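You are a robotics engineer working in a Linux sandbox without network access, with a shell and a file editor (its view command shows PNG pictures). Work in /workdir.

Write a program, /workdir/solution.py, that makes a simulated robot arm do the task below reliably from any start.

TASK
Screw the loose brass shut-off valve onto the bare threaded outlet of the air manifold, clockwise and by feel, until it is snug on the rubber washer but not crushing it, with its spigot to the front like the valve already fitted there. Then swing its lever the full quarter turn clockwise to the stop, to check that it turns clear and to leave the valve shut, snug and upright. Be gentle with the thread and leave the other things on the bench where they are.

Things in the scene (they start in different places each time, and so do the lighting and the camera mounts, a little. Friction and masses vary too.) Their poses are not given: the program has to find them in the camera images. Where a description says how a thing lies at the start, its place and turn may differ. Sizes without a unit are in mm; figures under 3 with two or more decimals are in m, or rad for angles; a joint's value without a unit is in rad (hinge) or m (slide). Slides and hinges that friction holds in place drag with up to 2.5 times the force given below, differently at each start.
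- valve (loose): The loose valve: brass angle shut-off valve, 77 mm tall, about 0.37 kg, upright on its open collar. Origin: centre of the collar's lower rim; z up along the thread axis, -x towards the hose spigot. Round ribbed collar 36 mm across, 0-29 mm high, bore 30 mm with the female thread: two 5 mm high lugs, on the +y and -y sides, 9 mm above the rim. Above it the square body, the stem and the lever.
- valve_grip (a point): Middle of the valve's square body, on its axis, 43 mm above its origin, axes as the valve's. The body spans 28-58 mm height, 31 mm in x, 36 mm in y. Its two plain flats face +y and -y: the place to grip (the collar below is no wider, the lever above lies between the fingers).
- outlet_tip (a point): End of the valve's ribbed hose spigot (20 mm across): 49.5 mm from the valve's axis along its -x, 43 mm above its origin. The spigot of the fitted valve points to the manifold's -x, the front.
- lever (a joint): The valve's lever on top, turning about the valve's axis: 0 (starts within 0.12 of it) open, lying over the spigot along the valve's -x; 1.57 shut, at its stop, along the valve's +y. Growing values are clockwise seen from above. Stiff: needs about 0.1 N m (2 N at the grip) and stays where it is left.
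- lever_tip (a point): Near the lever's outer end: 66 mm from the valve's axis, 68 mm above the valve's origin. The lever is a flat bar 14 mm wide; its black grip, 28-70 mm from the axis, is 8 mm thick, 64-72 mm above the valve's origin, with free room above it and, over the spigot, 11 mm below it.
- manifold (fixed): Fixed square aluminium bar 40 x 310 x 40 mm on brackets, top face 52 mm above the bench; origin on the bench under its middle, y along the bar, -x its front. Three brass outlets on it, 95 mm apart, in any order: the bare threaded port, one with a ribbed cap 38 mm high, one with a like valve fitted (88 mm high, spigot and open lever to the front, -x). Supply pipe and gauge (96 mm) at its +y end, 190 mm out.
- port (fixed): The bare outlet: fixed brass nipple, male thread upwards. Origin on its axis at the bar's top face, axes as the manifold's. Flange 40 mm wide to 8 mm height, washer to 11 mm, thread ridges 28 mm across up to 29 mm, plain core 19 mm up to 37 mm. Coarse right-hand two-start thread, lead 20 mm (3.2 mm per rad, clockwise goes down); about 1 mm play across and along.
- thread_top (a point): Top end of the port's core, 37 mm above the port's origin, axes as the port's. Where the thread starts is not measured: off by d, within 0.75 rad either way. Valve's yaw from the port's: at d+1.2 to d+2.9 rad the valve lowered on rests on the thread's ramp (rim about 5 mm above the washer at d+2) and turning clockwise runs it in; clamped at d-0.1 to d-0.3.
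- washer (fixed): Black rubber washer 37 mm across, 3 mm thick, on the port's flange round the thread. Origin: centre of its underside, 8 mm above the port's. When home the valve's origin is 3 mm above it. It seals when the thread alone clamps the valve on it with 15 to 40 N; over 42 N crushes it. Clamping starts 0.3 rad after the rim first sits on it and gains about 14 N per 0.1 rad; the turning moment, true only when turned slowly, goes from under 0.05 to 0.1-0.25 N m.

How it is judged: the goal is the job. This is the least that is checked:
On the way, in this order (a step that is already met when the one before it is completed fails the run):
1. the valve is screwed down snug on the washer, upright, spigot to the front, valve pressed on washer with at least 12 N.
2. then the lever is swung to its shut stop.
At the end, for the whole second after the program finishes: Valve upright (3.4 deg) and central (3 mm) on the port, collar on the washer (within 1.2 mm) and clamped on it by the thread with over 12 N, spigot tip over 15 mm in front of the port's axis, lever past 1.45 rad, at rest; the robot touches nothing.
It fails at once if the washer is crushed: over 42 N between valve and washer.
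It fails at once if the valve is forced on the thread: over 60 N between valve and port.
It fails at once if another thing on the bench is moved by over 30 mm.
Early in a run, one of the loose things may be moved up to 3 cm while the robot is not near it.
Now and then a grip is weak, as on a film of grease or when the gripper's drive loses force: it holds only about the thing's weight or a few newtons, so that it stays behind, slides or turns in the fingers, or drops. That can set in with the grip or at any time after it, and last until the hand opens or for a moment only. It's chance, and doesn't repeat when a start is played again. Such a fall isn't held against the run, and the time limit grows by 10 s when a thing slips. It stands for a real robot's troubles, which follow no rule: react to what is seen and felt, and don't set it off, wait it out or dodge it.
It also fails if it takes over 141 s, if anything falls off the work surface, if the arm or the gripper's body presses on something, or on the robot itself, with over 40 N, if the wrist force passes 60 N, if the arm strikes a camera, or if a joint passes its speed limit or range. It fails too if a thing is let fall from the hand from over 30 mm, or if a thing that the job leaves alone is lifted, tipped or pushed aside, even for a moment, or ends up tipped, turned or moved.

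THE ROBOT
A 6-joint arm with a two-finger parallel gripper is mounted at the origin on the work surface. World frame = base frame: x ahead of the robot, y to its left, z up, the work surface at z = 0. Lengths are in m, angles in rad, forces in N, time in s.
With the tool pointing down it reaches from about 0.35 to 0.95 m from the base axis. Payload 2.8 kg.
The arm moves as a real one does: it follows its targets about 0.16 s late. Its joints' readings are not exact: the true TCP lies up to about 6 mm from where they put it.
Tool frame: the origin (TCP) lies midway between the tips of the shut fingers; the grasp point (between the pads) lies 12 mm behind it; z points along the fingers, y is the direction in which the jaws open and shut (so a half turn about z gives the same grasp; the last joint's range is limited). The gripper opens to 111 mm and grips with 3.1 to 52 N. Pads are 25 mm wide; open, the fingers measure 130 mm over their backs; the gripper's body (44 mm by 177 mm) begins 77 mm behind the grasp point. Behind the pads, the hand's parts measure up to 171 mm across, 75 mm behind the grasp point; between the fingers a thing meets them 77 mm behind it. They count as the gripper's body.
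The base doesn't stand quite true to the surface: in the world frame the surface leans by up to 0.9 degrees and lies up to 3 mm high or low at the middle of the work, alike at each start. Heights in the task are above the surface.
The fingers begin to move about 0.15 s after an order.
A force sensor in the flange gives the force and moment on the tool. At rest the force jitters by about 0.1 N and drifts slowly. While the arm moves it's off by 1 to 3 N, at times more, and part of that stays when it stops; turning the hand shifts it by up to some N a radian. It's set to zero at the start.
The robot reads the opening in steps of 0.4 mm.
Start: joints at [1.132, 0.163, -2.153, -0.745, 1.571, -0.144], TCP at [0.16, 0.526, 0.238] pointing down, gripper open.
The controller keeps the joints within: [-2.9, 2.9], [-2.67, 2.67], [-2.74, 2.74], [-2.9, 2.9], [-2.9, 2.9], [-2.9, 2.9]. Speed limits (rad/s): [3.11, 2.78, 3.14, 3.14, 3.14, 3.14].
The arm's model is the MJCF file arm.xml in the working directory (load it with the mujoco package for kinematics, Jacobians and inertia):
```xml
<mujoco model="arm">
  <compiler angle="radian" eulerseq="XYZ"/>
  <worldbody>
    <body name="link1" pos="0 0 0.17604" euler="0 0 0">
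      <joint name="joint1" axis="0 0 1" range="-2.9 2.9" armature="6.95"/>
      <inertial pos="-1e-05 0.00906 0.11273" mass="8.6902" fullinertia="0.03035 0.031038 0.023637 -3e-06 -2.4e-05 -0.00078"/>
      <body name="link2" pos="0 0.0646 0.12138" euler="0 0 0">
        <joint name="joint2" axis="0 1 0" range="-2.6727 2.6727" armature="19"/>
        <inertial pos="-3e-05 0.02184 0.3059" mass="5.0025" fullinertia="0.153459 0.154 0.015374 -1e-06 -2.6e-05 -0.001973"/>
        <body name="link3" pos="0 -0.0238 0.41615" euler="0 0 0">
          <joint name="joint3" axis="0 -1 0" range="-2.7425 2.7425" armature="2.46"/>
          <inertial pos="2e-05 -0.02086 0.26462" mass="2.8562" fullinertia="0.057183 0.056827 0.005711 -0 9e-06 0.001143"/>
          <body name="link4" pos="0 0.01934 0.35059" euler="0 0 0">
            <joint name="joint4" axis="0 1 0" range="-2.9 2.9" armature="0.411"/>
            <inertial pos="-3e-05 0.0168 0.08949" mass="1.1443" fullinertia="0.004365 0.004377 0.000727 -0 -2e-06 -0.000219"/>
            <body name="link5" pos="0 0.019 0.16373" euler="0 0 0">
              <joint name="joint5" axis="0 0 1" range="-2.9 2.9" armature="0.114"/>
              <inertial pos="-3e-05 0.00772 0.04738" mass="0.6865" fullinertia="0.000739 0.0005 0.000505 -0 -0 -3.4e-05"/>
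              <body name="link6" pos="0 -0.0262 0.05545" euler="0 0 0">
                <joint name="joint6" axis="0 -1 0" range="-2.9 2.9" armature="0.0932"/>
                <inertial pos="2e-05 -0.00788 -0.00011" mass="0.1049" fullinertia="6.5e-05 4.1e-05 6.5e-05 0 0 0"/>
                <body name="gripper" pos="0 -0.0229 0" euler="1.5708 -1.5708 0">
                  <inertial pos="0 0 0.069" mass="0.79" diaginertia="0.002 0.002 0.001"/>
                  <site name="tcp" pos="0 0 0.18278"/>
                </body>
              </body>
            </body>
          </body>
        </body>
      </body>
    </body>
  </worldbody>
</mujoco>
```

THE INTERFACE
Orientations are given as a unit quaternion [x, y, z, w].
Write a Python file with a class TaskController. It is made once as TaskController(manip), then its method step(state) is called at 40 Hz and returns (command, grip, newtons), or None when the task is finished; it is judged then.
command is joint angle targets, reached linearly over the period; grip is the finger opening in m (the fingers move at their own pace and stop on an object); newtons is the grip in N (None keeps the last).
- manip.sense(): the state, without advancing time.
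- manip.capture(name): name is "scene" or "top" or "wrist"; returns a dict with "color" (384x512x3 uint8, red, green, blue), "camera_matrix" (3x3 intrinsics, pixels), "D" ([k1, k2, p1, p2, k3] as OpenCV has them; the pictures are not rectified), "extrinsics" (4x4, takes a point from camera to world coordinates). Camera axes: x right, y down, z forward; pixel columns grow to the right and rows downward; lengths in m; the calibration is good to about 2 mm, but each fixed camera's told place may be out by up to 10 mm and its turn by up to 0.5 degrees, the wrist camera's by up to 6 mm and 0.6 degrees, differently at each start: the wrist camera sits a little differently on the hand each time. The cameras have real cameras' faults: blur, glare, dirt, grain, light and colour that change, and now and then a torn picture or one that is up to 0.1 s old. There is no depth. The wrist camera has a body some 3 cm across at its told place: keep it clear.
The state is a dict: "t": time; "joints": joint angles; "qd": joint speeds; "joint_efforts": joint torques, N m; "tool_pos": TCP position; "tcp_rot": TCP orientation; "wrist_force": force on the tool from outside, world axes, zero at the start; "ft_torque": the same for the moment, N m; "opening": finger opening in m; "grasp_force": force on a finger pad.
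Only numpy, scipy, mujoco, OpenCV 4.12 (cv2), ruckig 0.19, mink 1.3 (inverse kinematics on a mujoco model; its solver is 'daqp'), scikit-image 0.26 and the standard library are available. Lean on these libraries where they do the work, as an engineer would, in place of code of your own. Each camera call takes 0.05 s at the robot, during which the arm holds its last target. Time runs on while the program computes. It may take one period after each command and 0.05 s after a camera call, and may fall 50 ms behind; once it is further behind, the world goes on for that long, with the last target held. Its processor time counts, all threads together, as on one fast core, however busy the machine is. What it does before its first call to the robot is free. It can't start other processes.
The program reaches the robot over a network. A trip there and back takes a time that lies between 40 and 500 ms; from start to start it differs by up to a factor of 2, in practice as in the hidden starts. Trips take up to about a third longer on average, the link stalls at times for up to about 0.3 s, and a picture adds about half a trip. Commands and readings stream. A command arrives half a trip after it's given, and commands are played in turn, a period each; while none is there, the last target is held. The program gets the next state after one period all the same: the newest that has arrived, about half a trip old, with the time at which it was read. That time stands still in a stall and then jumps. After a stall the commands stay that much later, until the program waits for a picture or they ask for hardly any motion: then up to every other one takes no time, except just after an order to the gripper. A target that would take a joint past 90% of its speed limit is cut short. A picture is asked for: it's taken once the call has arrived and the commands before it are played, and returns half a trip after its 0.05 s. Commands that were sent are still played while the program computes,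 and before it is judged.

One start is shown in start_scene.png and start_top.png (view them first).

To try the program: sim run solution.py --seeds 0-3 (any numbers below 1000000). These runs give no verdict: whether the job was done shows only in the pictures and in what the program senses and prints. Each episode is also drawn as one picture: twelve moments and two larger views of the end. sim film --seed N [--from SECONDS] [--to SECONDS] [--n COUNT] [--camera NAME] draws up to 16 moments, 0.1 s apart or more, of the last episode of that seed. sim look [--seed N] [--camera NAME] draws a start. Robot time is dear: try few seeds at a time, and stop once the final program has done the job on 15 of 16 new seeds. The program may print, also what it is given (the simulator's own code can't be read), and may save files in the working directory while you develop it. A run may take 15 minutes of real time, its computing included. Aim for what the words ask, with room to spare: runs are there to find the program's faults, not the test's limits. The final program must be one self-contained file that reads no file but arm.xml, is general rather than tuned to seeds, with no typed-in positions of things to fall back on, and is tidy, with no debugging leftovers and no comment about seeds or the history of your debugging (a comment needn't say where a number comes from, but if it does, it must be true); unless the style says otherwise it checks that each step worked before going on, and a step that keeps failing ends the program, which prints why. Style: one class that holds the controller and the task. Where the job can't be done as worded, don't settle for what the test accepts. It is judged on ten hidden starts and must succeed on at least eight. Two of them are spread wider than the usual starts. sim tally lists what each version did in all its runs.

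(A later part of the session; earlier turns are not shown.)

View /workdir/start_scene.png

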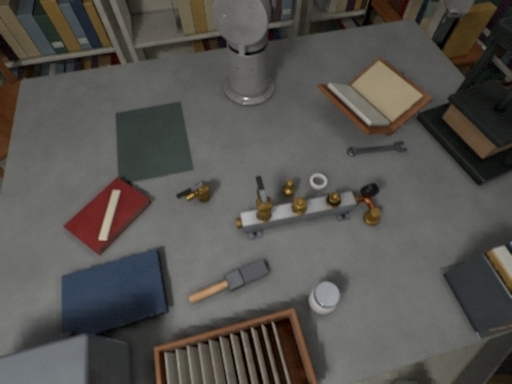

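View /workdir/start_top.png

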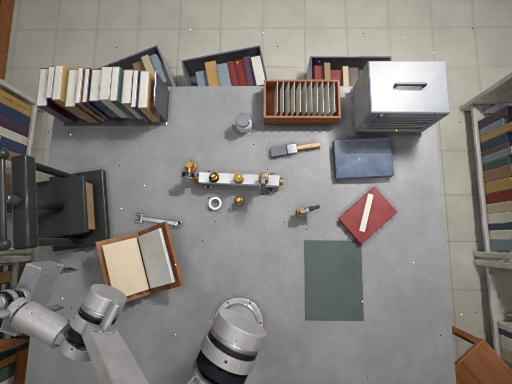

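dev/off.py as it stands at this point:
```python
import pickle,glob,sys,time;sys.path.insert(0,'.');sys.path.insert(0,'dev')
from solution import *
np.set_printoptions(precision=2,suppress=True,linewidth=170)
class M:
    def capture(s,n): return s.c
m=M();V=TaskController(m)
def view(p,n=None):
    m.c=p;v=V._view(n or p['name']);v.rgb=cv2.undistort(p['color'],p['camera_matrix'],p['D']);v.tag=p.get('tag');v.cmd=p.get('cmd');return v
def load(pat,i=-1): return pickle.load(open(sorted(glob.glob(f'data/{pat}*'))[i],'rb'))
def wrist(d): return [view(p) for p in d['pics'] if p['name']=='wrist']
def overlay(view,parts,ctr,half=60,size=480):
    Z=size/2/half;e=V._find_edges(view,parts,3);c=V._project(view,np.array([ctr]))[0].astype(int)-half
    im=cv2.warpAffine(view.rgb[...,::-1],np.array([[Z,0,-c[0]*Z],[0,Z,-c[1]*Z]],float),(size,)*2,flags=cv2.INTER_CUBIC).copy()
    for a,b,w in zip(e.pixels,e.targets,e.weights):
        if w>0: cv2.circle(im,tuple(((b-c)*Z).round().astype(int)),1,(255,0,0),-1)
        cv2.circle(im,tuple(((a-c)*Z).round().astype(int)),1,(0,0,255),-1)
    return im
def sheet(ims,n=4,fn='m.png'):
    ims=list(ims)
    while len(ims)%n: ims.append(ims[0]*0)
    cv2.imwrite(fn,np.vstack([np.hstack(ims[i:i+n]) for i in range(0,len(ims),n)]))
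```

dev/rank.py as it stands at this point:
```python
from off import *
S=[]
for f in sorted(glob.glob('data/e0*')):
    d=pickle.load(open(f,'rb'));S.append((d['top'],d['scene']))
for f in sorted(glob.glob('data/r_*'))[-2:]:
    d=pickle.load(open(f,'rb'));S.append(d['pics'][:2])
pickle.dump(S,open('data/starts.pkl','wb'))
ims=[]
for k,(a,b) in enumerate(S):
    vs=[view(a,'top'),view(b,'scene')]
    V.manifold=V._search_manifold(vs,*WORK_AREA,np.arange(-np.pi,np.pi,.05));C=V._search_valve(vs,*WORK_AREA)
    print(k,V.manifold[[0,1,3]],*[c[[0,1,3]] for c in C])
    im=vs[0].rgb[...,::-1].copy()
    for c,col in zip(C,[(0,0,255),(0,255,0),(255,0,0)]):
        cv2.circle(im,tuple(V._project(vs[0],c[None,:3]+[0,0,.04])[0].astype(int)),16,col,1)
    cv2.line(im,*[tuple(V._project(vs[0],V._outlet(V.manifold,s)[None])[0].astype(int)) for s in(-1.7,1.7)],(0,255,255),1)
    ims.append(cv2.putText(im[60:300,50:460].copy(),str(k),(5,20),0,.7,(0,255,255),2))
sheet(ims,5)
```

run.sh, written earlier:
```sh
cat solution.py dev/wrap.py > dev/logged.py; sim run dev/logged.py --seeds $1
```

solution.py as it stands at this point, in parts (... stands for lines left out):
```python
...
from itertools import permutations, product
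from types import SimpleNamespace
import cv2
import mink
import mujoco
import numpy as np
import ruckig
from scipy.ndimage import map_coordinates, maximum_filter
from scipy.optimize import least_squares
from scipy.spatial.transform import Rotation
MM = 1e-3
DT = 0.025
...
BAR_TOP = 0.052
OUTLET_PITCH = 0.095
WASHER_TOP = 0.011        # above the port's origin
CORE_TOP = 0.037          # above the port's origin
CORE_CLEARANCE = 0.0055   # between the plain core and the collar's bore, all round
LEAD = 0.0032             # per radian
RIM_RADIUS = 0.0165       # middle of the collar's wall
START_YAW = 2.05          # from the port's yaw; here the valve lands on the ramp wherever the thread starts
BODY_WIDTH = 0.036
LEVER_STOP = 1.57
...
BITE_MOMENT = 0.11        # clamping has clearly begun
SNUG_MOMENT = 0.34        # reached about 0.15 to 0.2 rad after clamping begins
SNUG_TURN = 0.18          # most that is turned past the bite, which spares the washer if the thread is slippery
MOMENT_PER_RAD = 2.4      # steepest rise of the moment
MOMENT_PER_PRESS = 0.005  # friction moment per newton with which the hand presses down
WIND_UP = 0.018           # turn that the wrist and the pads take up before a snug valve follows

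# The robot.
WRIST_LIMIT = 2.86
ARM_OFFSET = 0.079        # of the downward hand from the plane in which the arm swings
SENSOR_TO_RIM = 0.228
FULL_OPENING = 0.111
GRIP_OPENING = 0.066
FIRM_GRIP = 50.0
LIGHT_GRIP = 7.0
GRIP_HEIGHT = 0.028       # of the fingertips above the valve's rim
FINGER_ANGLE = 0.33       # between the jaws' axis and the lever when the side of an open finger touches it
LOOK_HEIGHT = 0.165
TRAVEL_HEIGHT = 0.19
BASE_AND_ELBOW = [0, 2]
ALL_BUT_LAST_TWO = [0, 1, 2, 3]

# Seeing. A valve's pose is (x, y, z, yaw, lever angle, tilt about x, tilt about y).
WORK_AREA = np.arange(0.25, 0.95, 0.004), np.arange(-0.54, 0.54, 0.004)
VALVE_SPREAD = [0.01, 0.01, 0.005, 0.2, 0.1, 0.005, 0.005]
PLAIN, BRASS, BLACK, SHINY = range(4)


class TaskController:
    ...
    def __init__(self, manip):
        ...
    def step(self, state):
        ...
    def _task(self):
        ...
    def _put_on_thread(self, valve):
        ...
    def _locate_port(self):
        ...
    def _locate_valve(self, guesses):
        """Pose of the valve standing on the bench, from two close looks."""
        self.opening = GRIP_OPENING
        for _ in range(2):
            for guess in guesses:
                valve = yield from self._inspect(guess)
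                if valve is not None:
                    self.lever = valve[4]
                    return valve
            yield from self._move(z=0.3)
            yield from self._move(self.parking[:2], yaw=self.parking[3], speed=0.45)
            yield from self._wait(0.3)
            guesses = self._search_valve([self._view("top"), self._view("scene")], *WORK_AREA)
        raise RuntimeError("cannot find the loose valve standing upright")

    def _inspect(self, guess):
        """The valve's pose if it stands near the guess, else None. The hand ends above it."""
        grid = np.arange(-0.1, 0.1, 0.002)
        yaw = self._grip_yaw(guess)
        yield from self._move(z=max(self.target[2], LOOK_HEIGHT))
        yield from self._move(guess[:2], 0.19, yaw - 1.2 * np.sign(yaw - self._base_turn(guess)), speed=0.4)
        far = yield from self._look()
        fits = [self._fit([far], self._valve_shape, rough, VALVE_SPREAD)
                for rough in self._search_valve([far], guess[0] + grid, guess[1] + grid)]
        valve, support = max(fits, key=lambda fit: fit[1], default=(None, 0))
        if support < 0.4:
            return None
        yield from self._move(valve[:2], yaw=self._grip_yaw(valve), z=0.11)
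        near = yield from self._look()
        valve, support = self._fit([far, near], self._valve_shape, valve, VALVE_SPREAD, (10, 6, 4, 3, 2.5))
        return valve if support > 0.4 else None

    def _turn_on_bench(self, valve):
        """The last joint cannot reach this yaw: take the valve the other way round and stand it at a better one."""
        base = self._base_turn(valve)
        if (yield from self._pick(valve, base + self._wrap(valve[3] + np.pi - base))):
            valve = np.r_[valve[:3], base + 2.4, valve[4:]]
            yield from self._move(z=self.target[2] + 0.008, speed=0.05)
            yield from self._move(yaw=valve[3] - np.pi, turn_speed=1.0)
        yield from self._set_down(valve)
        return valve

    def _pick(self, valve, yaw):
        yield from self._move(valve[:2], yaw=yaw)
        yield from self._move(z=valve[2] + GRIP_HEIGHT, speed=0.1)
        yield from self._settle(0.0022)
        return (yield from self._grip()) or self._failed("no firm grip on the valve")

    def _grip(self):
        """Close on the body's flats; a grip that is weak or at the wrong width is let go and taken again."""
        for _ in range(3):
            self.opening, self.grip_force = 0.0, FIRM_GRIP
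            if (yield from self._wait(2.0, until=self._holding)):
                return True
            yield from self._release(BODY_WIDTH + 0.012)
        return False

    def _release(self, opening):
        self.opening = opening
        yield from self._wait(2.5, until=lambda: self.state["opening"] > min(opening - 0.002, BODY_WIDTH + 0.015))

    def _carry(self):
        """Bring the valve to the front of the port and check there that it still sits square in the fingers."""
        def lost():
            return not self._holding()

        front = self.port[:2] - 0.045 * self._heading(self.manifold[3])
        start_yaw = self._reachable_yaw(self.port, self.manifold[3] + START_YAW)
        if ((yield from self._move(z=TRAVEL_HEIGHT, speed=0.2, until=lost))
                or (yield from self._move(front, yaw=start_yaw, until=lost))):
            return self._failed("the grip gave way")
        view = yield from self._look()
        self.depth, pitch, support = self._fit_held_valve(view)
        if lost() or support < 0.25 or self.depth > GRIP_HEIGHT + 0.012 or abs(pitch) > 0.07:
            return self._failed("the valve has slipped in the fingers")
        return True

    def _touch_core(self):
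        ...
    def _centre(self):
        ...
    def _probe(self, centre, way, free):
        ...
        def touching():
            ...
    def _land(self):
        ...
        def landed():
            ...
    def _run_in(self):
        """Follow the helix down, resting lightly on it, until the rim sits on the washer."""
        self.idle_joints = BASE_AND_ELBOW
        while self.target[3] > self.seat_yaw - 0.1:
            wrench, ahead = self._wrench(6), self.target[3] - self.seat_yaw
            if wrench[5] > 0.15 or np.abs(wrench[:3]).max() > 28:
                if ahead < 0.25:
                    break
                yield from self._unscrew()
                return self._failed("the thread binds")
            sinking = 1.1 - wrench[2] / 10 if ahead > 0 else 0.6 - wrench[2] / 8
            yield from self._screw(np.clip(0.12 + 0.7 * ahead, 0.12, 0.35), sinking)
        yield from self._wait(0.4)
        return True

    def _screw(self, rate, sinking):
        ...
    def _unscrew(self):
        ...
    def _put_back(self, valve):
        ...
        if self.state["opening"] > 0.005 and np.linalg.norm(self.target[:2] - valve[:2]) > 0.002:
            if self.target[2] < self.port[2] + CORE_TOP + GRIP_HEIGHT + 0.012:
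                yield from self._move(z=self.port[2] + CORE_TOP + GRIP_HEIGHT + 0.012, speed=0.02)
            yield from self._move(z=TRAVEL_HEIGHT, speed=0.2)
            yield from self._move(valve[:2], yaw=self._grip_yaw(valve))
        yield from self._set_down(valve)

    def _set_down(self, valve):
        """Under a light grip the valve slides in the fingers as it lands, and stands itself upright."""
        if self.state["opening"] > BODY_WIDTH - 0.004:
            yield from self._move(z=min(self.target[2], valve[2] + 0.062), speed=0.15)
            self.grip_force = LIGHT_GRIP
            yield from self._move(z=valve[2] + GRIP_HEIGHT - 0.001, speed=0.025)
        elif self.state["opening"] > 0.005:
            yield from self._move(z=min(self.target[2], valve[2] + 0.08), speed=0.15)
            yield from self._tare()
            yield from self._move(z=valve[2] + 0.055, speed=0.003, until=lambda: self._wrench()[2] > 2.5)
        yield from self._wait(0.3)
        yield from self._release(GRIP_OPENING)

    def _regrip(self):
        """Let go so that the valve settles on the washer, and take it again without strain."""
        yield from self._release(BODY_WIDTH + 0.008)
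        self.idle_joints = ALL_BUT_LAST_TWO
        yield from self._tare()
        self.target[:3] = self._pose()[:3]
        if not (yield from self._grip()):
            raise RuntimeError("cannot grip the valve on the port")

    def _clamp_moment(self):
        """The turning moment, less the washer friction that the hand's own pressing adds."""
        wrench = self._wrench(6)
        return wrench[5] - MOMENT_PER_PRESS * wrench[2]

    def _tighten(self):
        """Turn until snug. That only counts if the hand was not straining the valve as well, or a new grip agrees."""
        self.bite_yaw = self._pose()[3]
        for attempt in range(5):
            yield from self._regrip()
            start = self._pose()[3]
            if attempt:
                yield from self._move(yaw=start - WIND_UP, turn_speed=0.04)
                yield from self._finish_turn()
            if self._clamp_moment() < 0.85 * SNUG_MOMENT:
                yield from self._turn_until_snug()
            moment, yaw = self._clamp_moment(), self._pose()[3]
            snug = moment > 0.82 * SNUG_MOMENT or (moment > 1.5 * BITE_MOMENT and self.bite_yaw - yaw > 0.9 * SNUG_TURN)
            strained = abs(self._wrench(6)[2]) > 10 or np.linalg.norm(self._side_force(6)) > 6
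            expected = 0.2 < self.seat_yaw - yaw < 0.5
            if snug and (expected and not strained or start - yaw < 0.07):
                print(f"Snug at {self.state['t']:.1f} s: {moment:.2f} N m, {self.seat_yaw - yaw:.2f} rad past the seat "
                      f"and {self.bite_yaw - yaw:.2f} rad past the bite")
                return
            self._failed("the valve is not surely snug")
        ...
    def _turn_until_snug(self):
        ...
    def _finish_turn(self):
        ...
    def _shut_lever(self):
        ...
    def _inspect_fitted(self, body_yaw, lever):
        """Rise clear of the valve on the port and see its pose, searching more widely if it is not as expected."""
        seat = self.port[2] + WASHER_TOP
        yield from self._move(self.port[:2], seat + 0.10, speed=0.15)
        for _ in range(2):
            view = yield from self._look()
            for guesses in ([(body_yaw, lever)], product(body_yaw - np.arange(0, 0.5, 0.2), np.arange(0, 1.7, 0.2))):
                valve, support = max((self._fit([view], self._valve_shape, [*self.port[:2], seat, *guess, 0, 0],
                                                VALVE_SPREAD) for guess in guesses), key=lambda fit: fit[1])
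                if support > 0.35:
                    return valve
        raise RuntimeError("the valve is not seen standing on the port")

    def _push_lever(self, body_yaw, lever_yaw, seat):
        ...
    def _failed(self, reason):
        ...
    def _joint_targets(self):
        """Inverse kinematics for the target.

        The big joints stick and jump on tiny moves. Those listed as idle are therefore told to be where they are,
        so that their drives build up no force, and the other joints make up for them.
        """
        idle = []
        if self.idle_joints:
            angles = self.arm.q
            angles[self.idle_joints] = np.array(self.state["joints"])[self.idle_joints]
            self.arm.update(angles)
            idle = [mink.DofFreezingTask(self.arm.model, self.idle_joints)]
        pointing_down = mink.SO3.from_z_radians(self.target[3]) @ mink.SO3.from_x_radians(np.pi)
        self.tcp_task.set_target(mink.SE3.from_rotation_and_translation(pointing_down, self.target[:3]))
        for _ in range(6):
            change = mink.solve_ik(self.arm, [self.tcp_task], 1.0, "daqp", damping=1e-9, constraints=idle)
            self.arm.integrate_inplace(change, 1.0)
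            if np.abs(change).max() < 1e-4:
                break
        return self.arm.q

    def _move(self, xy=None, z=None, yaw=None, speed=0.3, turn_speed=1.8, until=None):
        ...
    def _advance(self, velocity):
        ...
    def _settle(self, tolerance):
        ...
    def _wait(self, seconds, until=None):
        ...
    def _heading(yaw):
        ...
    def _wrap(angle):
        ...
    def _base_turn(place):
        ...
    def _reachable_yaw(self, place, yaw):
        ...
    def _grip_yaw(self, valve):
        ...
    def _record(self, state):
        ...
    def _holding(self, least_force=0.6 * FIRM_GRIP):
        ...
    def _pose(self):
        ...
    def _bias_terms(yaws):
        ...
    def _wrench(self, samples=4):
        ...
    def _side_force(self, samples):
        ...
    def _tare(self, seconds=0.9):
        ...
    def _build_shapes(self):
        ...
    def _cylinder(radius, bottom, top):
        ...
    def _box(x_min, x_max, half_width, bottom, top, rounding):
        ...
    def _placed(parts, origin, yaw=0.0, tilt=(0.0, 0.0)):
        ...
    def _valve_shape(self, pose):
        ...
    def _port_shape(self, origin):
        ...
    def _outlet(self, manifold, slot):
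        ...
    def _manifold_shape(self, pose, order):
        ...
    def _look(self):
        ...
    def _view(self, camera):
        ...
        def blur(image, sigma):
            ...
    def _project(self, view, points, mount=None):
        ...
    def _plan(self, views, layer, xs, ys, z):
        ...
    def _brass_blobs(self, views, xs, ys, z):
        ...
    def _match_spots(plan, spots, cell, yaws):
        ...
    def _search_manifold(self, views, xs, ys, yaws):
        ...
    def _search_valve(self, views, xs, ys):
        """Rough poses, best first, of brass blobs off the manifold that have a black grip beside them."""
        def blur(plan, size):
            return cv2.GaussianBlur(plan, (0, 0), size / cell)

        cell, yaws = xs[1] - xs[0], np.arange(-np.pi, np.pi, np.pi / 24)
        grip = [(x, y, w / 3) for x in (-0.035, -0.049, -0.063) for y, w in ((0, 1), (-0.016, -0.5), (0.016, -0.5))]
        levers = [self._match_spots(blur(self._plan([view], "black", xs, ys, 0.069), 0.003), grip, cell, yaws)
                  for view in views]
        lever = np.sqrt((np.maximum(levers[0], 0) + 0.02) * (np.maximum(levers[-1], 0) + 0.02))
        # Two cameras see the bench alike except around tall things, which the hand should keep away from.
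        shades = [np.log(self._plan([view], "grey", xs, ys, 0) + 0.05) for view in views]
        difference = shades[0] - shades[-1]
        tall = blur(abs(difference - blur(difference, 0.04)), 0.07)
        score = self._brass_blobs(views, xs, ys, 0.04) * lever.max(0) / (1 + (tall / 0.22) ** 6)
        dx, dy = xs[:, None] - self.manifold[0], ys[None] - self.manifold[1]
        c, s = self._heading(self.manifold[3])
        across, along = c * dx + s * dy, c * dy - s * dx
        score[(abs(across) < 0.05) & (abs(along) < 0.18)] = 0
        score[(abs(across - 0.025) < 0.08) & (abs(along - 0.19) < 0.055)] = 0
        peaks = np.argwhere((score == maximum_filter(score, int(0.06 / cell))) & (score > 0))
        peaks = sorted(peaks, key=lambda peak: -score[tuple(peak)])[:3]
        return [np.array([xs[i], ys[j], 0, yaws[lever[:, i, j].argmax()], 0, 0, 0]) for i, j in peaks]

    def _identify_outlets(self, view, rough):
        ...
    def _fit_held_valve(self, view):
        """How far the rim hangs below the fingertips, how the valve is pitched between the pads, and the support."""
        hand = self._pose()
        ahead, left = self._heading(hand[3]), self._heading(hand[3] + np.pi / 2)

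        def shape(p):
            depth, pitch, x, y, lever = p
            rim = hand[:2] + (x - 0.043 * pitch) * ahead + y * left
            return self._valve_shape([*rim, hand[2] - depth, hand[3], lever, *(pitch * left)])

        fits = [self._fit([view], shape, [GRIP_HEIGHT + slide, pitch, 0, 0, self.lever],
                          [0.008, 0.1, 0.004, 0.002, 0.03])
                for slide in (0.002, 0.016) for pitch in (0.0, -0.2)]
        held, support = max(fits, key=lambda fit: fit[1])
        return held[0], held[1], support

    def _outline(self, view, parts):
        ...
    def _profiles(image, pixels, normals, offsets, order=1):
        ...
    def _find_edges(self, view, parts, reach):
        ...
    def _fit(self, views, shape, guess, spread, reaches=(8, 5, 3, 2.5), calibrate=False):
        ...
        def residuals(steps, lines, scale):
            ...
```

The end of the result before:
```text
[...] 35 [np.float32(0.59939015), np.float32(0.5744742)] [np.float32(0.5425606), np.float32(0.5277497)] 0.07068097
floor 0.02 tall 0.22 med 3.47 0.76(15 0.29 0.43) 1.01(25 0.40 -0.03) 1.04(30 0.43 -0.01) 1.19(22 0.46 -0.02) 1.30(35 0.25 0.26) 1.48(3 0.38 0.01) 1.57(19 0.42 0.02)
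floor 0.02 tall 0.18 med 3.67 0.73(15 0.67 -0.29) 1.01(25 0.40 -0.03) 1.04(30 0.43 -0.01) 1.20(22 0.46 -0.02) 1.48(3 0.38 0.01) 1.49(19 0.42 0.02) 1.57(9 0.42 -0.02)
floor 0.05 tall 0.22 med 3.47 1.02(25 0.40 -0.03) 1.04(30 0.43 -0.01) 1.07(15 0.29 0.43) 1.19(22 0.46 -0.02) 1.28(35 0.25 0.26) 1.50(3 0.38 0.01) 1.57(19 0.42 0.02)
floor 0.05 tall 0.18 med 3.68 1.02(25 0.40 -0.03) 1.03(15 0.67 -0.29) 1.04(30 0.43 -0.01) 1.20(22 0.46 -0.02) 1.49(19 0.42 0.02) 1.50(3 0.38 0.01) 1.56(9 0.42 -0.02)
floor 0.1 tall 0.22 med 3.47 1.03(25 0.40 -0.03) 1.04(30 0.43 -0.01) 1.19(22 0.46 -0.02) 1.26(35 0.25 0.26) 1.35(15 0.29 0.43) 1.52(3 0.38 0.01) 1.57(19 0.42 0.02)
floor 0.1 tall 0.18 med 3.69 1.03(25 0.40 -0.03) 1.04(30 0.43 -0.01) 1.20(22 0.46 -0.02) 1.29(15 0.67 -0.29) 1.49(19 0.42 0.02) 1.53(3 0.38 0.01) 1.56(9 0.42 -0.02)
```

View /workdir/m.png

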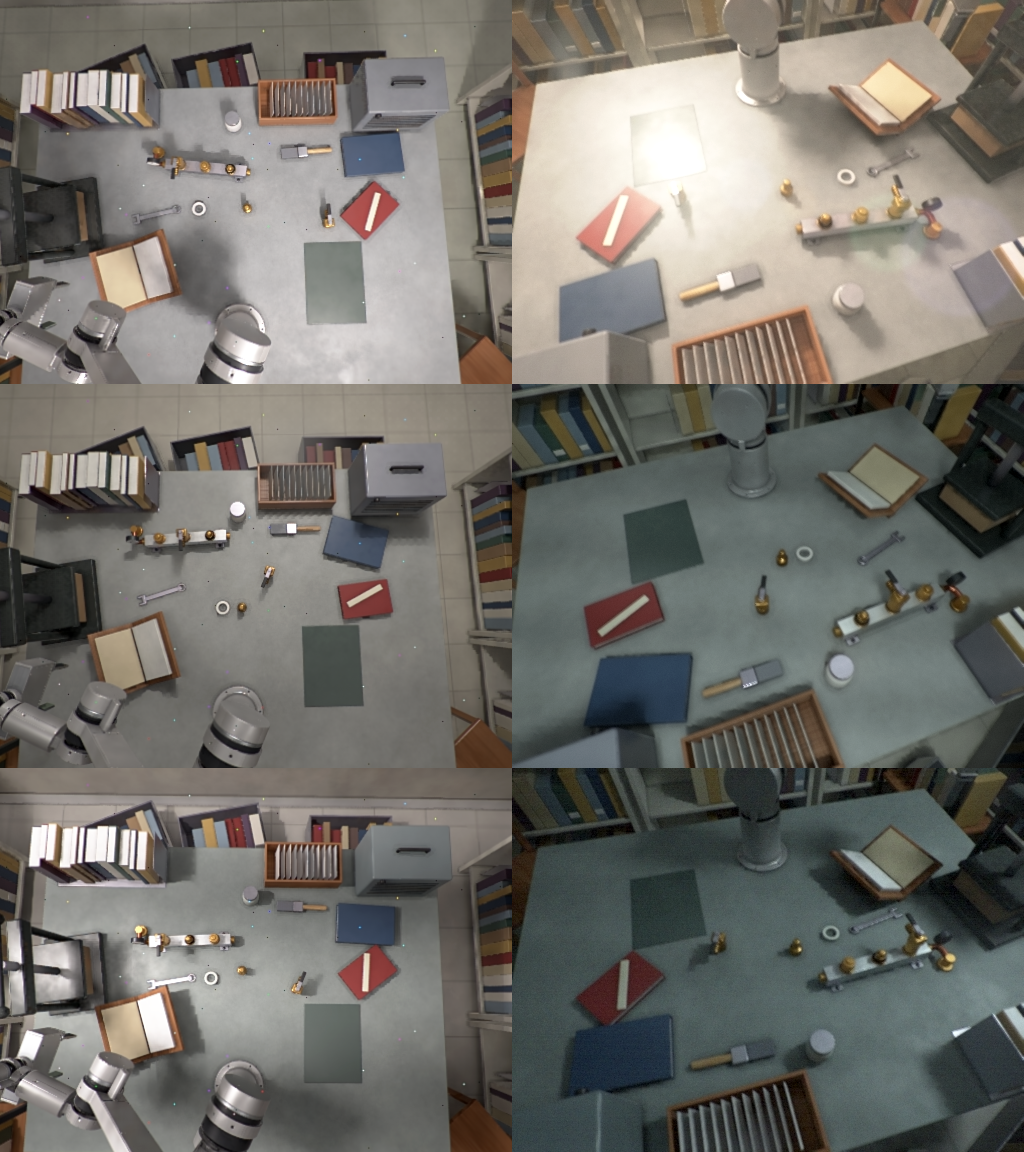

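```bash
cd /workdir && cat > dev/held2.py <<'E'
from off import *
H=pickle.load(open('data/held.pkl','rb'))
rng=np.random.default_rng(0)
for slide,pit,bl in ((0,0,0),(0,0,1.6),(.006,0,0),(.014,0,0),(0.004,-.15,0),(.02,-.3,0)):
  print('true slide',slide,'pitch',pit,'blur',bl)
  for h in H[::1 if slide==0 else 3]:
    p=dict(h['p'])
    if bl: p['color']=np.clip(cv2.GaussianBlur(p['color'],(0,0),bl)*.7+rng.normal(0,3,p['color'].shape),0,255).astype(np.uint8)
    v=view(p);V.mount=h['p']['mount'];hand=h['hand']
    ahead,left=V._heading(hand[3]),V._heading(hand[3]+np.pi/2)
    def shape(p):
        depth,pitch,x,y,lever=p;depth=depth-slide;pitch=pitch-pit
        rim=hand[:2]+(x-0.043*pitch)*ahead+y*left
        return V._valve_shape([*rim,hand[2]-depth,hand[3],lever,*(pitch*left)])
    fits=[V._fit([v],shape,[GRIP_HEIGHT+s,pi,0,0,h['lever']],[0.008,0.1,0.001,0.002,0.03]) for s,pi in ((0,0),(.01,-.1),(.02,-.1),(.01,-.3))]
    print(h['f'],'touch %.1f'%h['dep'],' | '.join('%.1f %6.3f %4.1f s%.2f'%(f[0][0]*1e3,f[0][1],f[0][2]*1e3,f[1]) for f in fits))
E
python dev/held2.py
```

```text
true slide 0 pitch 0 blur 0
437289 touch 28.0 31.7  0.004 -1.4 s0.55 | 31.9  0.003 -1.4 s0.54 | 39.4  0.111  0.9 s0.45 | 38.0 -0.182  0.1 s0.37
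778614 touch 25.6 28.4 -0.007 -1.0 s0.50 | 34.8  0.038 -1.0 s0.36 | 48.6 -0.069  0.2 s0.21 | 37.1 -0.306  0.7 s0.33
784950 touch 25.7 26.9 -0.011 -0.7 s0.49 | 31.6  0.048  0.4 s0.36 | 34.1  0.040 -0.6 s0.34 | 26.8 -0.016 -0.6 s0.48
792983 touch 28.8 30.9 -0.015 -1.9 s0.54 | 31.0 -0.016 -1.9 s0.54 | 38.3  0.056 -1.2 s0.36 | 38.3 -0.275 -0.1 s0.29
052076 touch 28.6 30.6 -0.018 -1.7 s0.55 | 30.6 -0.019 -1.7 s0.54 | 38.1  0.033 -0.7 s0.30 | 34.5 -0.154 -0.5 s0.34
070354 touch 25.1 25.8 -0.017  0.2 s0.56 | 30.4  0.040  1.2 s0.38 | 32.0  0.037  0.7 s0.36 | 25.9 -0.018  0.2 s0.56
071441 touch 26.8 29.3  0.015 -0.4 s0.49 | 29.6  0.013 -0.6 s0.49 | 30.5  0.240 -0.1 s0.32 | 29.5  0.013 -0.5 s0.49
084165 touch 25.6 29.4 -0.008 -1.5 s0.48 | 29.6 -0.010 -1.5 s0.49 | 35.1  0.114  1.1 s0.35 | 30.0 -0.053 -0.7 s0.39
242474 touch 26.5 28.8  0.018 -0.3 s0.48 | 29.0  0.017 -0.4 s0.49 | 29.2  0.246  0.2 s0.32 | 29.1  0.016 -0.5 s0.49
245306 touch 27.8 30.2  0.021 -1.5 s0.54 | 30.4  0.020 -1.5 s0.54 | 32.4  0.084  0.4 s0.39 | 30.0 -0.061 -1.0 s0.39
259603 touch 29.6 30.8 -0.059 -1.2 s0.40 | 36.2  0.023  0.3 s0.30 | 38.4  0.022 -0.3 s0.27 | 31.6 -0.063 -1.5 s0.42
261916 touch 25.8 29.1 -0.008 -2.0 s0.50 | 31.3  0.029 -1.5 s0.38 | 34.8  0.114  0.7 s0.34 | 31.3 -0.125 -0.3 s0.35
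401465 touch 25.8 32.4 -0.001 -3.3 s0.42 | 37.6 -0.203 -1.3 s0.34 | 39.2  0.112 -0.8 s0.41 | 37.9 -0.227 -1.0 s0.33
411031 touch 24.4 27.7 -0.027 -0.5 s0.59 | 30.4  0.011  0.1 s0.47 | 35.0  0.082  1.4 s0.39 | 31.4 -0.163  0.8 s0.38
417367 touch 25.8 28.7 -0.006 -1.7 s0.48 | 32.3  0.053 -0.8 s0.36 | 34.8  0.114  0.7 s0.35 | 32.3 -0.173  0.3 s0.31
449152 touch 25.3 26.9 -0.013 -0.7 s0.56 | 30.4  0.049  0.6 s0.38 | 44.7 -0.008  0.4 s0.16 | 27.0 -0.014 -0.8 s0.56
449152 touch 24.5 25.9  0.005 -0.7 s0.50 | 27.8  0.071  1.1 s0.39 | 47.5 -0.059  0.2 s0.17 | 25.8 -0.006 -0.4 s0.47
245402 touch 24.2 29.0 -0.010 -1.7 s0.46 | 33.2  0.047 -1.0 s0.38 | 35.3  0.077 -0.3 s0.31 | 34.0 -0.192  0.1 s0.29
true slide 0 pitch 0 blur 1.6
437289 touch 28.0 33.0 -0.012 -1.6 s0.58 | 33.5 -0.018 -1.7 s0.55 | 39.9  0.039  2.7 s0.36 | 38.4 -0.255  1.2 s0.45
778614 touch 25.6 28.7 -0.009 -0.8 s0.48 | 32.3 -0.033 -2.0 s0.43 | 49.7 -0.118  0.3 s0.32 | 39.2 -0.267 -0.6 s0.40
784950 touch 25.7 26.1 -0.017 -0.6 s0.47 | 36.1  0.026 -1.2 s0.44 | 45.2 -0.059 -0.1 s0.30 | 36.3 -0.321  0.3 s0.35
792983 touch 28.8 30.7 -0.016 -1.8 s0.47 | 31.2 -0.022 -1.9 s0.46 | 43.1 -0.076  0.3 s0.27 | 38.3 -0.250 -0.7 s0.30
052076 touch 28.6 29.8 -0.011 -1.2 s0.49 | 30.1 -0.011 -1.3 s0.49 | 42.6 -0.118  0.7 s0.23 | 37.3 -0.289  0.5 s0.32
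070354 touch 25.1 26.8 -0.036 -0.4 s0.48 | 32.4  0.030  0.3 s0.39 | 38.8 -0.083  1.0 s0.30 | 32.6 -0.246  0.8 s0.33
071441 touch 26.8 29.9  0.016 -0.7 s0.47 | 34.5 -0.065 -0.8 s0.38 | 46.7 -0.079  1.5 s0.25 | 35.0 -0.205  1.7 s0.34
084165 touch 25.6 30.9 -0.021 -1.9 s0.53 | 32.0 -0.072 -1.2 s0.46 | 42.7 -0.028  1.5 s0.28 | 35.8 -0.248  0.5 s0.37
242474 touch 26.5 28.6  0.018 -0.1 s0.45 | 31.1 -0.014 -0.7 s0.40 | 42.5 -0.033  1.3 s0.21 | 35.6 -0.206  1.5 s0.30
245306 touch 27.8 29.9  0.008 -1.6 s0.47 | 32.2 -0.037 -1.6 s0.41 | 44.2 -0.148  0.4 s0.26 | 34.5 -0.312  1.6 s0.29
259603 touch 29.6 30.5 -0.054 -1.2 s0.41 | 32.6 -0.062 -1.8 s0.36 | 41.9  0.021 -1.2 s0.36 | 37.2 -0.311  0.5 s0.31
261916 touch 25.8 28.5 -0.017 -1.4 s0.49 | 31.5 -0.092 -1.0 s0.41 | 41.4 -0.068  2.1 s0.27 | 33.9 -0.256  1.0 s0.35
401465 touch 25.8 32.3 -0.005 -3.3 s0.49 | 35.5 -0.145 -1.5 s0.38 | 41.8 -0.021  1.5 s0.33 | 38.6 -0.318 -0.1 s0.35
411031 touch 24.4 26.7 -0.019 -0.2 s0.54 | 30.8  0.011 -0.2 s0.49 | 43.3  0.043  0.1 s0.31 | 33.5 -0.258  1.3 s0.36
417367 touch 25.8 29.6 -0.011 -1.7 s0.48 | 31.9 -0.137  0.2 s0.35 | 41.4 -0.051  2.0 s0.28 | 32.4 -0.235  1.2 s0.39
449152 touch 25.3 25.5 -0.009 -0.6 s0.46 | 32.6  0.020 -0.3 s0.38 | 46.4 -0.088  1.4 s0.27 | 33.6 -0.274  0.5 s0.32
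449152 touch 24.5 26.1 -0.014 -1.1 s0.49 | 35.0  0.011 -0.5 s0.36 | 49.9 -0.102 -0.4 s0.28 | 34.2 -0.313  0.2 s0.29
245402 touch 24.2 28.5 -0.010 -1.5 s0.48 | 35.6 -0.173 -1.2 s0.37 | 42.3 -0.065  1.0 s0.31 | 37.3 -0.283 -0.6 s0.36
true slide 0.006 pitch 0 blur 0
437289 touch 28.0 37.6  0.004 -1.3 s0.54 | 37.7  0.004 -1.3 s0.56 | 43.3 -0.128 -0.7 s0.37 | 38.2 -0.004 -1.7 s0.56
792983 touch 28.8 36.8 -0.016 -1.9 s0.54 | 36.9 -0.016 -1.9 s0.54 | 44.0  0.054 -1.2 s0.37 | 36.9 -0.016 -1.9 s0.54
071441 touch 26.8 35.1  0.016 -0.3 s0.49 | 35.3  0.014 -0.5 s0.49 | 35.5  0.013 -0.5 s0.49 | 35.3  0.014 -0.4 s0.49
245306 touch 27.8 36.1  0.021 -1.4 s0.54 | 36.3  0.020 -1.5 s0.54 | 38.3  0.085  0.5 s0.40 | 36.4  0.017 -1.6 s0.54
401465 touch 25.8 38.2 -0.000 -3.2 s0.42 | 38.6 -0.002 -3.4 s0.43 | 45.0  0.112 -0.8 s0.40 | 38.7 -0.003 -3.4 s0.43
449152 touch 25.3 30.8 -0.037 -1.0 s0.55 | 32.9 -0.013 -0.8 s0.56 | 36.5  0.048  0.5 s0.39 | 31.0 -0.039 -1.1 s0.55
true slide 0.014 pitch 0 blur 0
437289 touch 28.0 29.7 -0.111 -1.3 s0.24 | 45.6  0.004 -1.3 s0.55 | 45.9  0.003 -1.4 s0.55 | 47.2 -0.198 -2.3 s0.36
792983 touch 28.8 44.5 -0.015 -1.8 s0.54 | 44.9 -0.016 -1.9 s0.54 | 44.9 -0.015 -1.9 s0.54 | 45.0 -0.017 -1.9 s0.54
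071441 touch 26.8 24.1 -0.126  0.1 s0.27 | 43.2  0.015 -0.4 s0.49 | 43.5  0.013 -0.5 s0.49 | 43.3  0.015 -0.4 s0.49
245306 touch 27.8 24.0 -0.137 -0.9 s0.34 | 44.2  0.020 -1.5 s0.54 | 44.3  0.020 -1.5 s0.54 | 43.7 -0.080 -0.6 s0.37
401465 touch 25.8 39.1 -0.026 -2.4 s0.29 | 46.3 -0.001 -3.3 s0.41 | 46.7 -0.002 -3.4 s0.44 | 46.7 -0.157 -2.7 s0.27
449152 touch 25.3 25.5 -0.147 -0.9 s0.35 | 38.8 -0.037 -1.0 s0.55 | 40.9 -0.013 -0.8 s0.56 | 40.9 -0.014 -0.8 s0.56
true slide 0.004 pitch -0.15 blur 0
437289 touch 28.0 38.2 -0.085 -4.0 s0.43 | 35.8 -0.146 -1.4 s0.56 | 43.0 -0.038  1.1 s0.44 | 35.8 -0.147 -1.4 s0.55
792983 touch 28.8 34.8 -0.165 -1.9 s0.54 | 41.6 -0.092 -1.0 s0.36 | 45.4 -0.015  0.9 s0.28 | 34.9 -0.166 -1.9 s0.54
071441 touch 26.8 33.1 -0.133 -0.3 s0.49 | 33.3 -0.135 -0.4 s0.49 | 39.0 -0.043  1.6 s0.31 | 33.4 -0.136 -0.5 s0.49
245306 touch 27.8 34.2 -0.129 -1.5 s0.54 | 34.4 -0.129 -1.5 s0.54 | 37.6 -0.016  2.0 s0.33 | 34.3 -0.130 -1.5 s0.54
401465 touch 25.8 32.4  0.046 -2.5 s0.32 | 42.9 -0.037 -0.7 s0.41 | 43.0 -0.037 -0.8 s0.40 | 36.7 -0.152 -3.4 s0.43
449152 touch 25.3 30.8 -0.162 -0.7 s0.56 | 33.9 -0.100  0.8 s0.36 | 39.5 -0.040  1.4 s0.26 | 31.0 -0.163 -0.8 s0.56
true slide 0.02 pitch -0.3 blur 0
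437289 touch 28.0 29.5  0.053 -0.8 s0.29 | 49.4 -0.177 -3.4 s0.40 | 50.9 -0.114 -1.7 s0.37 | 45.9 -0.346 -1.7 s0.32
792983 touch 28.8 34.0 -0.050 -0.3 s0.25 | 45.0 -0.161 -3.1 s0.37 | 49.3 -0.116 -2.6 s0.35 | 50.7 -0.316 -1.9 s0.54
071441 touch 26.8 26.9  0.096 -0.7 s0.28 | 44.5 -0.147 -1.9 s0.35 | 48.2 -0.060  0.3 s0.31 | 48.9 -0.283 -0.2 s0.48
245306 touch 27.8 30.3 -0.061  1.1 s0.25 | 41.6 -0.097 -3.9 s0.33 | 50.3 -0.278 -1.5 s0.53 | 49.1 -0.301 -1.8 s0.48
401465 touch 25.8 31.3  0.022 -2.4 s0.27 | 43.9 -0.158 -3.1 s0.35 | 55.9 -0.062 -3.0 s0.39 | 45.1 -0.321 -2.2 s0.30
449152 touch 25.3 31.4 -0.085 -0.6 s0.35 | 38.3 -0.087 -2.6 s0.31 | 46.2 -0.202 -0.8 s0.37 | 44.7 -0.337 -0.9 s0.55
```

```bash
cd /workdir && python - <<'E'
import pickle,glob,numpy as np
np.set_printoptions(precision=2,suppress=True,linewidth=170)
for f in sorted(glob.glob('data/r_*'))[-17:]:
    d=pickle.load(open(f,'rb'));L=d['log']
    a=[l for l in L if '_land' in l['tag']];b=[l for l in L if '_turn_until' in l['tag']]
    if not a or not b: continue
    out=[]
    for l,k in((a[-1],'cmd'),(a[-1],'pose'),(b[0],'pose'),(b[-1],'pose')):
        y=l[k][3];o=(l[k][:2]-d['port'][:2])*1e3
        out.append(np.array([o@[np.cos(y),np.sin(y)],o@[-np.sin(y),np.cos(y)]]))
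    w=b[5]['w'];s=np.array([-w[4],w[3]])/.228;y=b[5]['pose'][3]
    h=[n[1] for n in d['notes'] if n[1][0]=='held'][-1]
    print(f[-10:-4],*out,'turn %.2f'%(a[-1]['pose'][3]-y),'push %.1f'%(s@[-np.sin(y),np.cos(y)]),'pitch %.3f'%h[2], 'world',(a[-1]['pose'][:2]-d['port'][:2])*1e3)
E
```

```text
401465 [1.2  0.65] [1.31 0.4 ] [1.72 0.48] [1.36 0.48] turn 1.51 push 2.2 pitch -0.017 world [-1.06  0.87]
411031 [-1.4   0.22] [-1.3   0.12] [-1.44  0.49] [-1.66  0.18] turn 2.12 push 0.4 pitch -0.028 world [ 0.29 -1.28]
417367 [-0.48 -0.78] [-0.3  -0.94] [-0.35 -0.7 ] [-0.3  -0.82] turn 1.82 push -0.2 pitch -0.008 world [ 0.99 -0.02]
449152 [-0.03  0.97] [0.13 0.81] [0.54 0.93] [0.33 0.96] turn 1.92 push 0.6 pitch 0.004 world [-0.82 -0.08]
245402 [-0.6  -0.98] [-0.53 -1.2 ] [-0.23 -1.04] [ 0.77 -0.19] turn 1.28 push 14.0 pitch -0.014 world [1.28 0.27]
```

```bash
cd /workdir && python - <<'E'
s=open('solution.py').read()
def rep(a,b):
    global s
    assert s.count(a)==1,(s.count(a),a)
    s=s.replace(a,b)
def between(a,b,new):
    global s
    i=s.index(a);j=s.index(b,i);s=s[:i]+new+s[j:]
rep('''GRIP_OPENING = 0.066
FIRM_GRIP = 50.0
LIGHT_GRIP = 7.0
''','''LOOK_OPENING = 0.066
GRIP_OPENING = 0.056
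FIRM_GRIP = 50.0
EASY_GRIP = 18.0
LIGHT_GRIP = 7.0
HAND_COMPLIANCE = 6e-5    # metres that the hand gives sideways per newton
''')
rep('''BASE_AND_ELBOW = [0, 2]
ALL_BUT_LAST_TWO = [0, 1, 2, 3]
''','''BASE, SHOULDER, ELBOW, WRIST = range(4)
''')
rep('self.idle_joints = BASE_AND_ELBOW','self.idle_joints = [BASE, ELBOW]')
rep('''        self.opening = GRIP_OPENING
        for _ in range(2):
            for guess''','''        self.opening = LOOK_OPENING
        for _ in range(2):
            for guess''')
rep('''        self.opening = LOOK_OPENING
        for _ in range(2):
            for guess''','''        for _ in range(2):
            for guess''')
rep('''        yield from self._move(z=max(self.target[2], LOOK_HEIGHT))
''','''        yield from self._move(z=max(self.target[2], LOOK_HEIGHT))
        self.opening = LOOK_OPENING
''')
between('    def _turn_on_bench','    def _release','''    def _turn_on_bench(self, valve):
        """The last joint cannot reach this yaw: take the valve the other way round and twist it where it stands."""
        base = self._base_turn(valve)
        if (yield from self._pick(valve, base + self._wrap(valve[3] + np.pi - base), EASY_GRIP)):
            valve = np.r_[valve[:3], base + np.sign(self._wrap(valve[3] - base)) * (WRIST_LIMIT - 0.4), valve[4:]]
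            yield from self._move(yaw=base + self._wrap(valve[3] + np.pi - base), turn_speed=0.8)
        yield from self._wait(0.3)
        yield from self._release(GRIP_OPENING)
        return valve

    def _pick(self, valve, yaw, force=FIRM_GRIP):
        self.opening = GRIP_OPENING
        yield from self._move(valve[:2], yaw=yaw)
        yield from self._move(z=valve[2] + GRIP_HEIGHT, speed=0.1)
        yield from self._settle(0.0022)
        return (yield from self._grip(force)) or self._failed("no good grip on the valve")

    def _grip(self, force):
        """Close on the body's flats; a grip that is weak or at the wrong width is let go and taken again."""
        for _ in range(3):
            self.opening, self.grip_force = 0.0, force
            if (yield from self._wait(2.0, until=lambda: self._holding(0.6 * force))):
                return True
            yield from self._release(BODY_WIDTH + 0.012)
        return False

''')
rep('''or self.depth > GRIP_HEIGHT + 0.012 or abs(pitch) > 0.07:
            return self._failed("the valve has slipped in the fingers")''','''or self.depth > GRIP_HEIGHT + 0.013 or abs(pitch) > 0.08:
            return self._failed(f"the valve hangs {self.depth / MM:.0f} mm deep in the fingers, "
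                                f"pitched by {pitch:.2f} rad (support {support:.2f})")''')
between('    def _set_down','    def _clamp_moment','''    def _set_down(self, valve):
        """Pushed on down and away from its spigot, the valve slides in a light grip and stands itself upright."""
        if self.state["opening"] > BODY_WIDTH - 0.004:
            yield from self._move(z=min(self.target[2], valve[2] + 0.062), speed=0.15)
            self.grip_force = EASY_GRIP
            yield from self._move(z=valve[2] + GRIP_HEIGHT + 0.001, speed=0.025)
            self.grip_force = LIGHT_GRIP
            yield from self._move(self.target[:2] + 0.003 * self._heading(self.target[3]), valve[2] + 0.015, speed=0.02)
        elif self.state["opening"] > 0.005:
            yield from self._move(z=min(self.target[2], valve[2] + 0.08), speed=0.15)
            yield from self._tare()
            yield from self._move(z=valve[2] + 0.055, speed=0.003, until=lambda: self._wrench()[2] > 2.5)
        yield from self._wait(0.3)
        yield from self._release(GRIP_OPENING)

    def _regrip(self):
        """Let go so that the valve settles on the washer, and take it again without strain.

        If it was pushing on one finger, the open hand first gives way to that side.
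        """
        across = self._heading(self._pose()[3] + np.pi / 2)
        for _ in range(3):
            push, place = self._side_force(3) @ across, self._pose()[:2].copy()
            yield from self._release(BODY_WIDTH + 0.008)
            if abs(push) > 5:
                self.idle_joints = [BASE, SHOULDER, ELBOW]
                self.target[:2] = place + push * HAND_COMPLIANCE * across
                yield from self._wait(0.8)
            else:
                self.idle_joints = [BASE, SHOULDER, ELBOW, WRIST]
            yield from self._tare()
            self.idle_joints = [BASE, SHOULDER, ELBOW, WRIST]
            self.target[:3] = self._pose()[:3]
            if not (yield from self._grip(EASY_GRIP)):
                raise RuntimeError("cannot grip the valve on the port")
            yield from self._wait(0.15)
            if abs(self._side_force(3) @ across) < 5:
                break
        if not (yield from self._grip(FIRM_GRIP)):
            raise RuntimeError("cannot grip the valve on the port")

''')
rep('''        so that their drives build up no force, and the other joints make up for them.
        """
''','''        so that their drives build up no force, and the other joints make up for them. Without the shoulder the
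        height is left to itself.
        """
        self.tcp_task.set_position_cost([1.0, 1.0, float(SHOULDER not in self.idle_joints)])
''')
rep('''        score = self._brass_blobs(views, xs, ys, 0.04) * lever.max(0) / (1 + (tall / 0.22) ** 6)
''','''        blobs = [self._brass_blobs([view], xs, ys, 0.04) for view in views]
        brass = np.sqrt((blobs[0] + 0.1) * (blobs[-1] + 0.1)) - 0.1
        score = brass * lever.max(0) / (1 + (tall / 0.18) ** 6)
        score[np.hypot(xs[:, None], ys[None]) > 0.92] = 0
''')
rep('''score[(abs(across) < 0.05) & (abs(along) < 0.18)] = 0''','''score[(abs(across + 0.01) < 0.065) & (abs(along) < 0.18)] = 0''')
rep('& (score > 0))','& (score > 1e-4))')
between('''        fits = [self._fit([view], shape, [GRIP_HEIGHT + slide''','''        return held[0]''','''        square, *slipped = [
            self._fit([view], shape, [GRIP_HEIGHT + slide, pitch, 0, 0, self.lever], [0.008, 0.1, 0.001, 0.002, 0.03])
            for slide, pitch in ((0, 0), (0.01, -0.1), (0.02, -0.1), (0.01, -0.3))]
        held, support = max(slipped, key=lambda fit: fit[1])
        if support < 1.15 * square[1]:
            held, support = square
''')
open('solution.py','w').write(s)
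E
cat >> dev/wrap.py <<'E'
    def _grip(s,f):
        r=yield from _Base._grip(s,f); a=s._heading(s._pose()[3]+np.pi/2); s.note('grip',f,r,'push',s._side_force(2)@a,'Fz',s._wrench(2)[2],s.state['opening']*1e3,(s._pose()[:2]-s.port[:2])*1e3); return r
E
awk 'length>120{print FILENAME": "FNR": "length}' solution.py; python dev/rank.py | awk '{print $1,$5,$6,$7,$8}' | tr '\n' ';'; sh run.sh 102,103
```

```text
0 -0.24] [ 0.55 -0.16;1 -0.19] [ 0.5 -0.18;2 [ 0.55 -0.32 2.23];3 [ 0.54 -0.27 -0.13];4 -0.19] [ 0.61 -0.34;5 -0.09] [ 0.44 -0.35;6 -0.14] [ 0.45 -0.38;7 -0.04] [ 0.51 -0.2;8 [ 0.49 -0.37 0.79];9 [ 0.59 -0.16 1.18];10 -0.19] [ 0.43 -0.36;11 -0.14] [ 0.54 -0.19;12 -0.14] [ 0.61 -0.2;13 -0.14] [ 0.44 -0.2;14 [ 0.45 -0.37 -0.79];15 -0.09] [ 0.38 -0.32;16 [ 0.45 -0.14 -2.75];17 [ 0.47 -0.2 -0.39];18 -0.24] [ 0.41 -0.19;19 -0.09] [ 0.4 -0.25;20 -0.14] [ 0.45 -0.18;21 [ 0.56 -0.25 -2.75];22 [ 0.45 -0.12 -1.83];23 -0.19] [ 0.55 -0.25;24 [ 0.55 -0.27 0.39];25 [ 0.52 -0.14 -0.39];26 [ 0.58 -0.22 2.36];27 [ 0.48 -0.11 -0.52];28 [ 0.55 -0.15 2.23];29 [ 0.54 -0.23 0.39];30 [ 0.36 -0.21 1.31];31 [ 0.53 -0.33 1.18];32 [ 0.53 -0.19 -2.36];33 [ 0.62 -0.18 -1.57];34 -0.09] [ 0.54 -0.12;35 [ 0.5 -0.19 -3.14];seed 102: ran (126.82 s, 1.12 s of it while the program computed)
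  peaks (forces smoothed over 0.04 s; joint_speed as a share of its limit): {'wrist_N': 18.03, 'joint_speed': 0.57}
  printed:
      12.0 port [657.292 264.234  46.399] [ 2.821  1.743  1.07  -0.324 -8.883 -3.703]
      18.3 valve [ 517.69  -124.947   -2.803 2760.71    10.417   -4.323   -3.061]
      23.0 grip 18.0 True push 0.436 Fz -0.154 35.89 [-140.097 -389.209]
      31.0 valve [  517.981  -124.401    -3.131 -2840.001    14.199    -0.532    -6.524]
      33.6 grip 50.0 True push 1.818 Fz -0.582 35.89 [-139.696 -388.318]
      39.0 held 41.876 0.046 0.409
    Retrying at 39.0 s: the valve hangs 42 mm deep in the fingers, pitched by 0.05 rad (support 0.41)
      52.6 valve [  518.478  -124.626    -3.076 -2833.469    13.891    -0.387    -6.684]
      55.2 grip 50.0 True push -0.099 Fz 0.145 35.89 [-139.137 -388.355]
      60.6 held 30.615 -0.035 0.348
      68.3 depth 25.791
      72.0 probe 6.529
      74.5 probe 5.774
      79.0 probe 7.066
      81.7 probe 5.734
      90.3 landed 5.169 seat 0.435
      98.7 grip 18.0 True push 3.805 Fz 6.403 35.89 [ 1.901 -0.116]
      99.3 grip 50.0 True push 0.742 Fz 5.3 35.89 [ 1.912 -0.144]
     104.5 turn 0.334 0.355 5.335 [-6.943 -2.108]
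    Retrying at 104.5 s: the valve is not surely snug
     106.6 grip 18.0 True push 6.14 Fz 0.639 35.89 [ 1.953 -0.55 ]
     109.6 grip 18.0 True push -2.038 Fz 0.419 35.89 [ 1.817 -0.265]
     110.0 grip 50.0 True push -3.247 Fz 1.217 35.89 [ 1.83  -0.277]
     111.1 turn 0.352 0.379 2.055 [-1.636 -4.462]
    Snug at 111.1 s: 0.38 N m, 0.35 rad past the seat and 0.17 rad past the bite
     113.5 fitted [-0.828 -0.358  9.056 19.268 24.287 -2.114  0.173]
     125.2 fitted [  -0.857   -0.448    7.487   10.938 1566.423   -0.697    0.079]
    Shut at 125.2 s: lever at 1.57 rad, spigot 0.09 rad from the front
    data/r_1799221770457.pkl
seed 103: ran (92.63 s, 0.82 s of it while the program computed)
  peaks (forces smoothed over 0.04 s; joint_speed as a share of its limit): {'wrist_N': 33.82, 'joint_speed': 0.57}
  printed:
      12.0 port [636.383 134.124  53.586] [-1.648 -1.695  0.352  5.114 -4.088 -0.575]
      18.1 valve [  498.934  -210.767     1.927 -2771.553    10.509     0.906    -5.265]
      21.0 grip 50.0 True push -0.761 Fz 0.231 35.89 [-137.826 -344.741]
      26.6 held 29.213 -0.01 0.46
      34.8 depth 23.974
      38.5 probe 6.499
      41.1 probe 6.14
      45.8 probe 7.519
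      48.8 probe 5.425
      58.6 landed 3.783 seat 0.868
      66.0 grip 18.0 True push 16.368 Fz 13.747 35.89 [ 1.531 -0.061]
      68.9 grip 18.0 True push -2.606 Fz -0.797 35.89 [0.467 0.901]
      69.4 grip 50.0 True push -0.329 Fz 0.493 35.89 [0.45  0.896]
      76.2 turn 0.443 0.37 -3.351 [ 0.292 -0.803]
    Snug at 76.2 s: 0.37 N m, 0.44 rad past the seat and 0.11 rad past the bite
      78.6 fitted [-1.647 -0.575  6.131 18.248 34.605 -1.559 -1.157]
      91.0 fitted [  -1.208   -0.374    5.146   18.87  1587.925    1.557    0.968]
    Shut at 91.0 s: lever at 1.59 rad, spigot 0.44 rad from the front
    data/r_1799221739285.pkl
seed 102 drawn, picture: /workdir/pics/film_68_102.png
seed 103 drawn, picture: /workdir/pics/film_68_103.png
2 run
```

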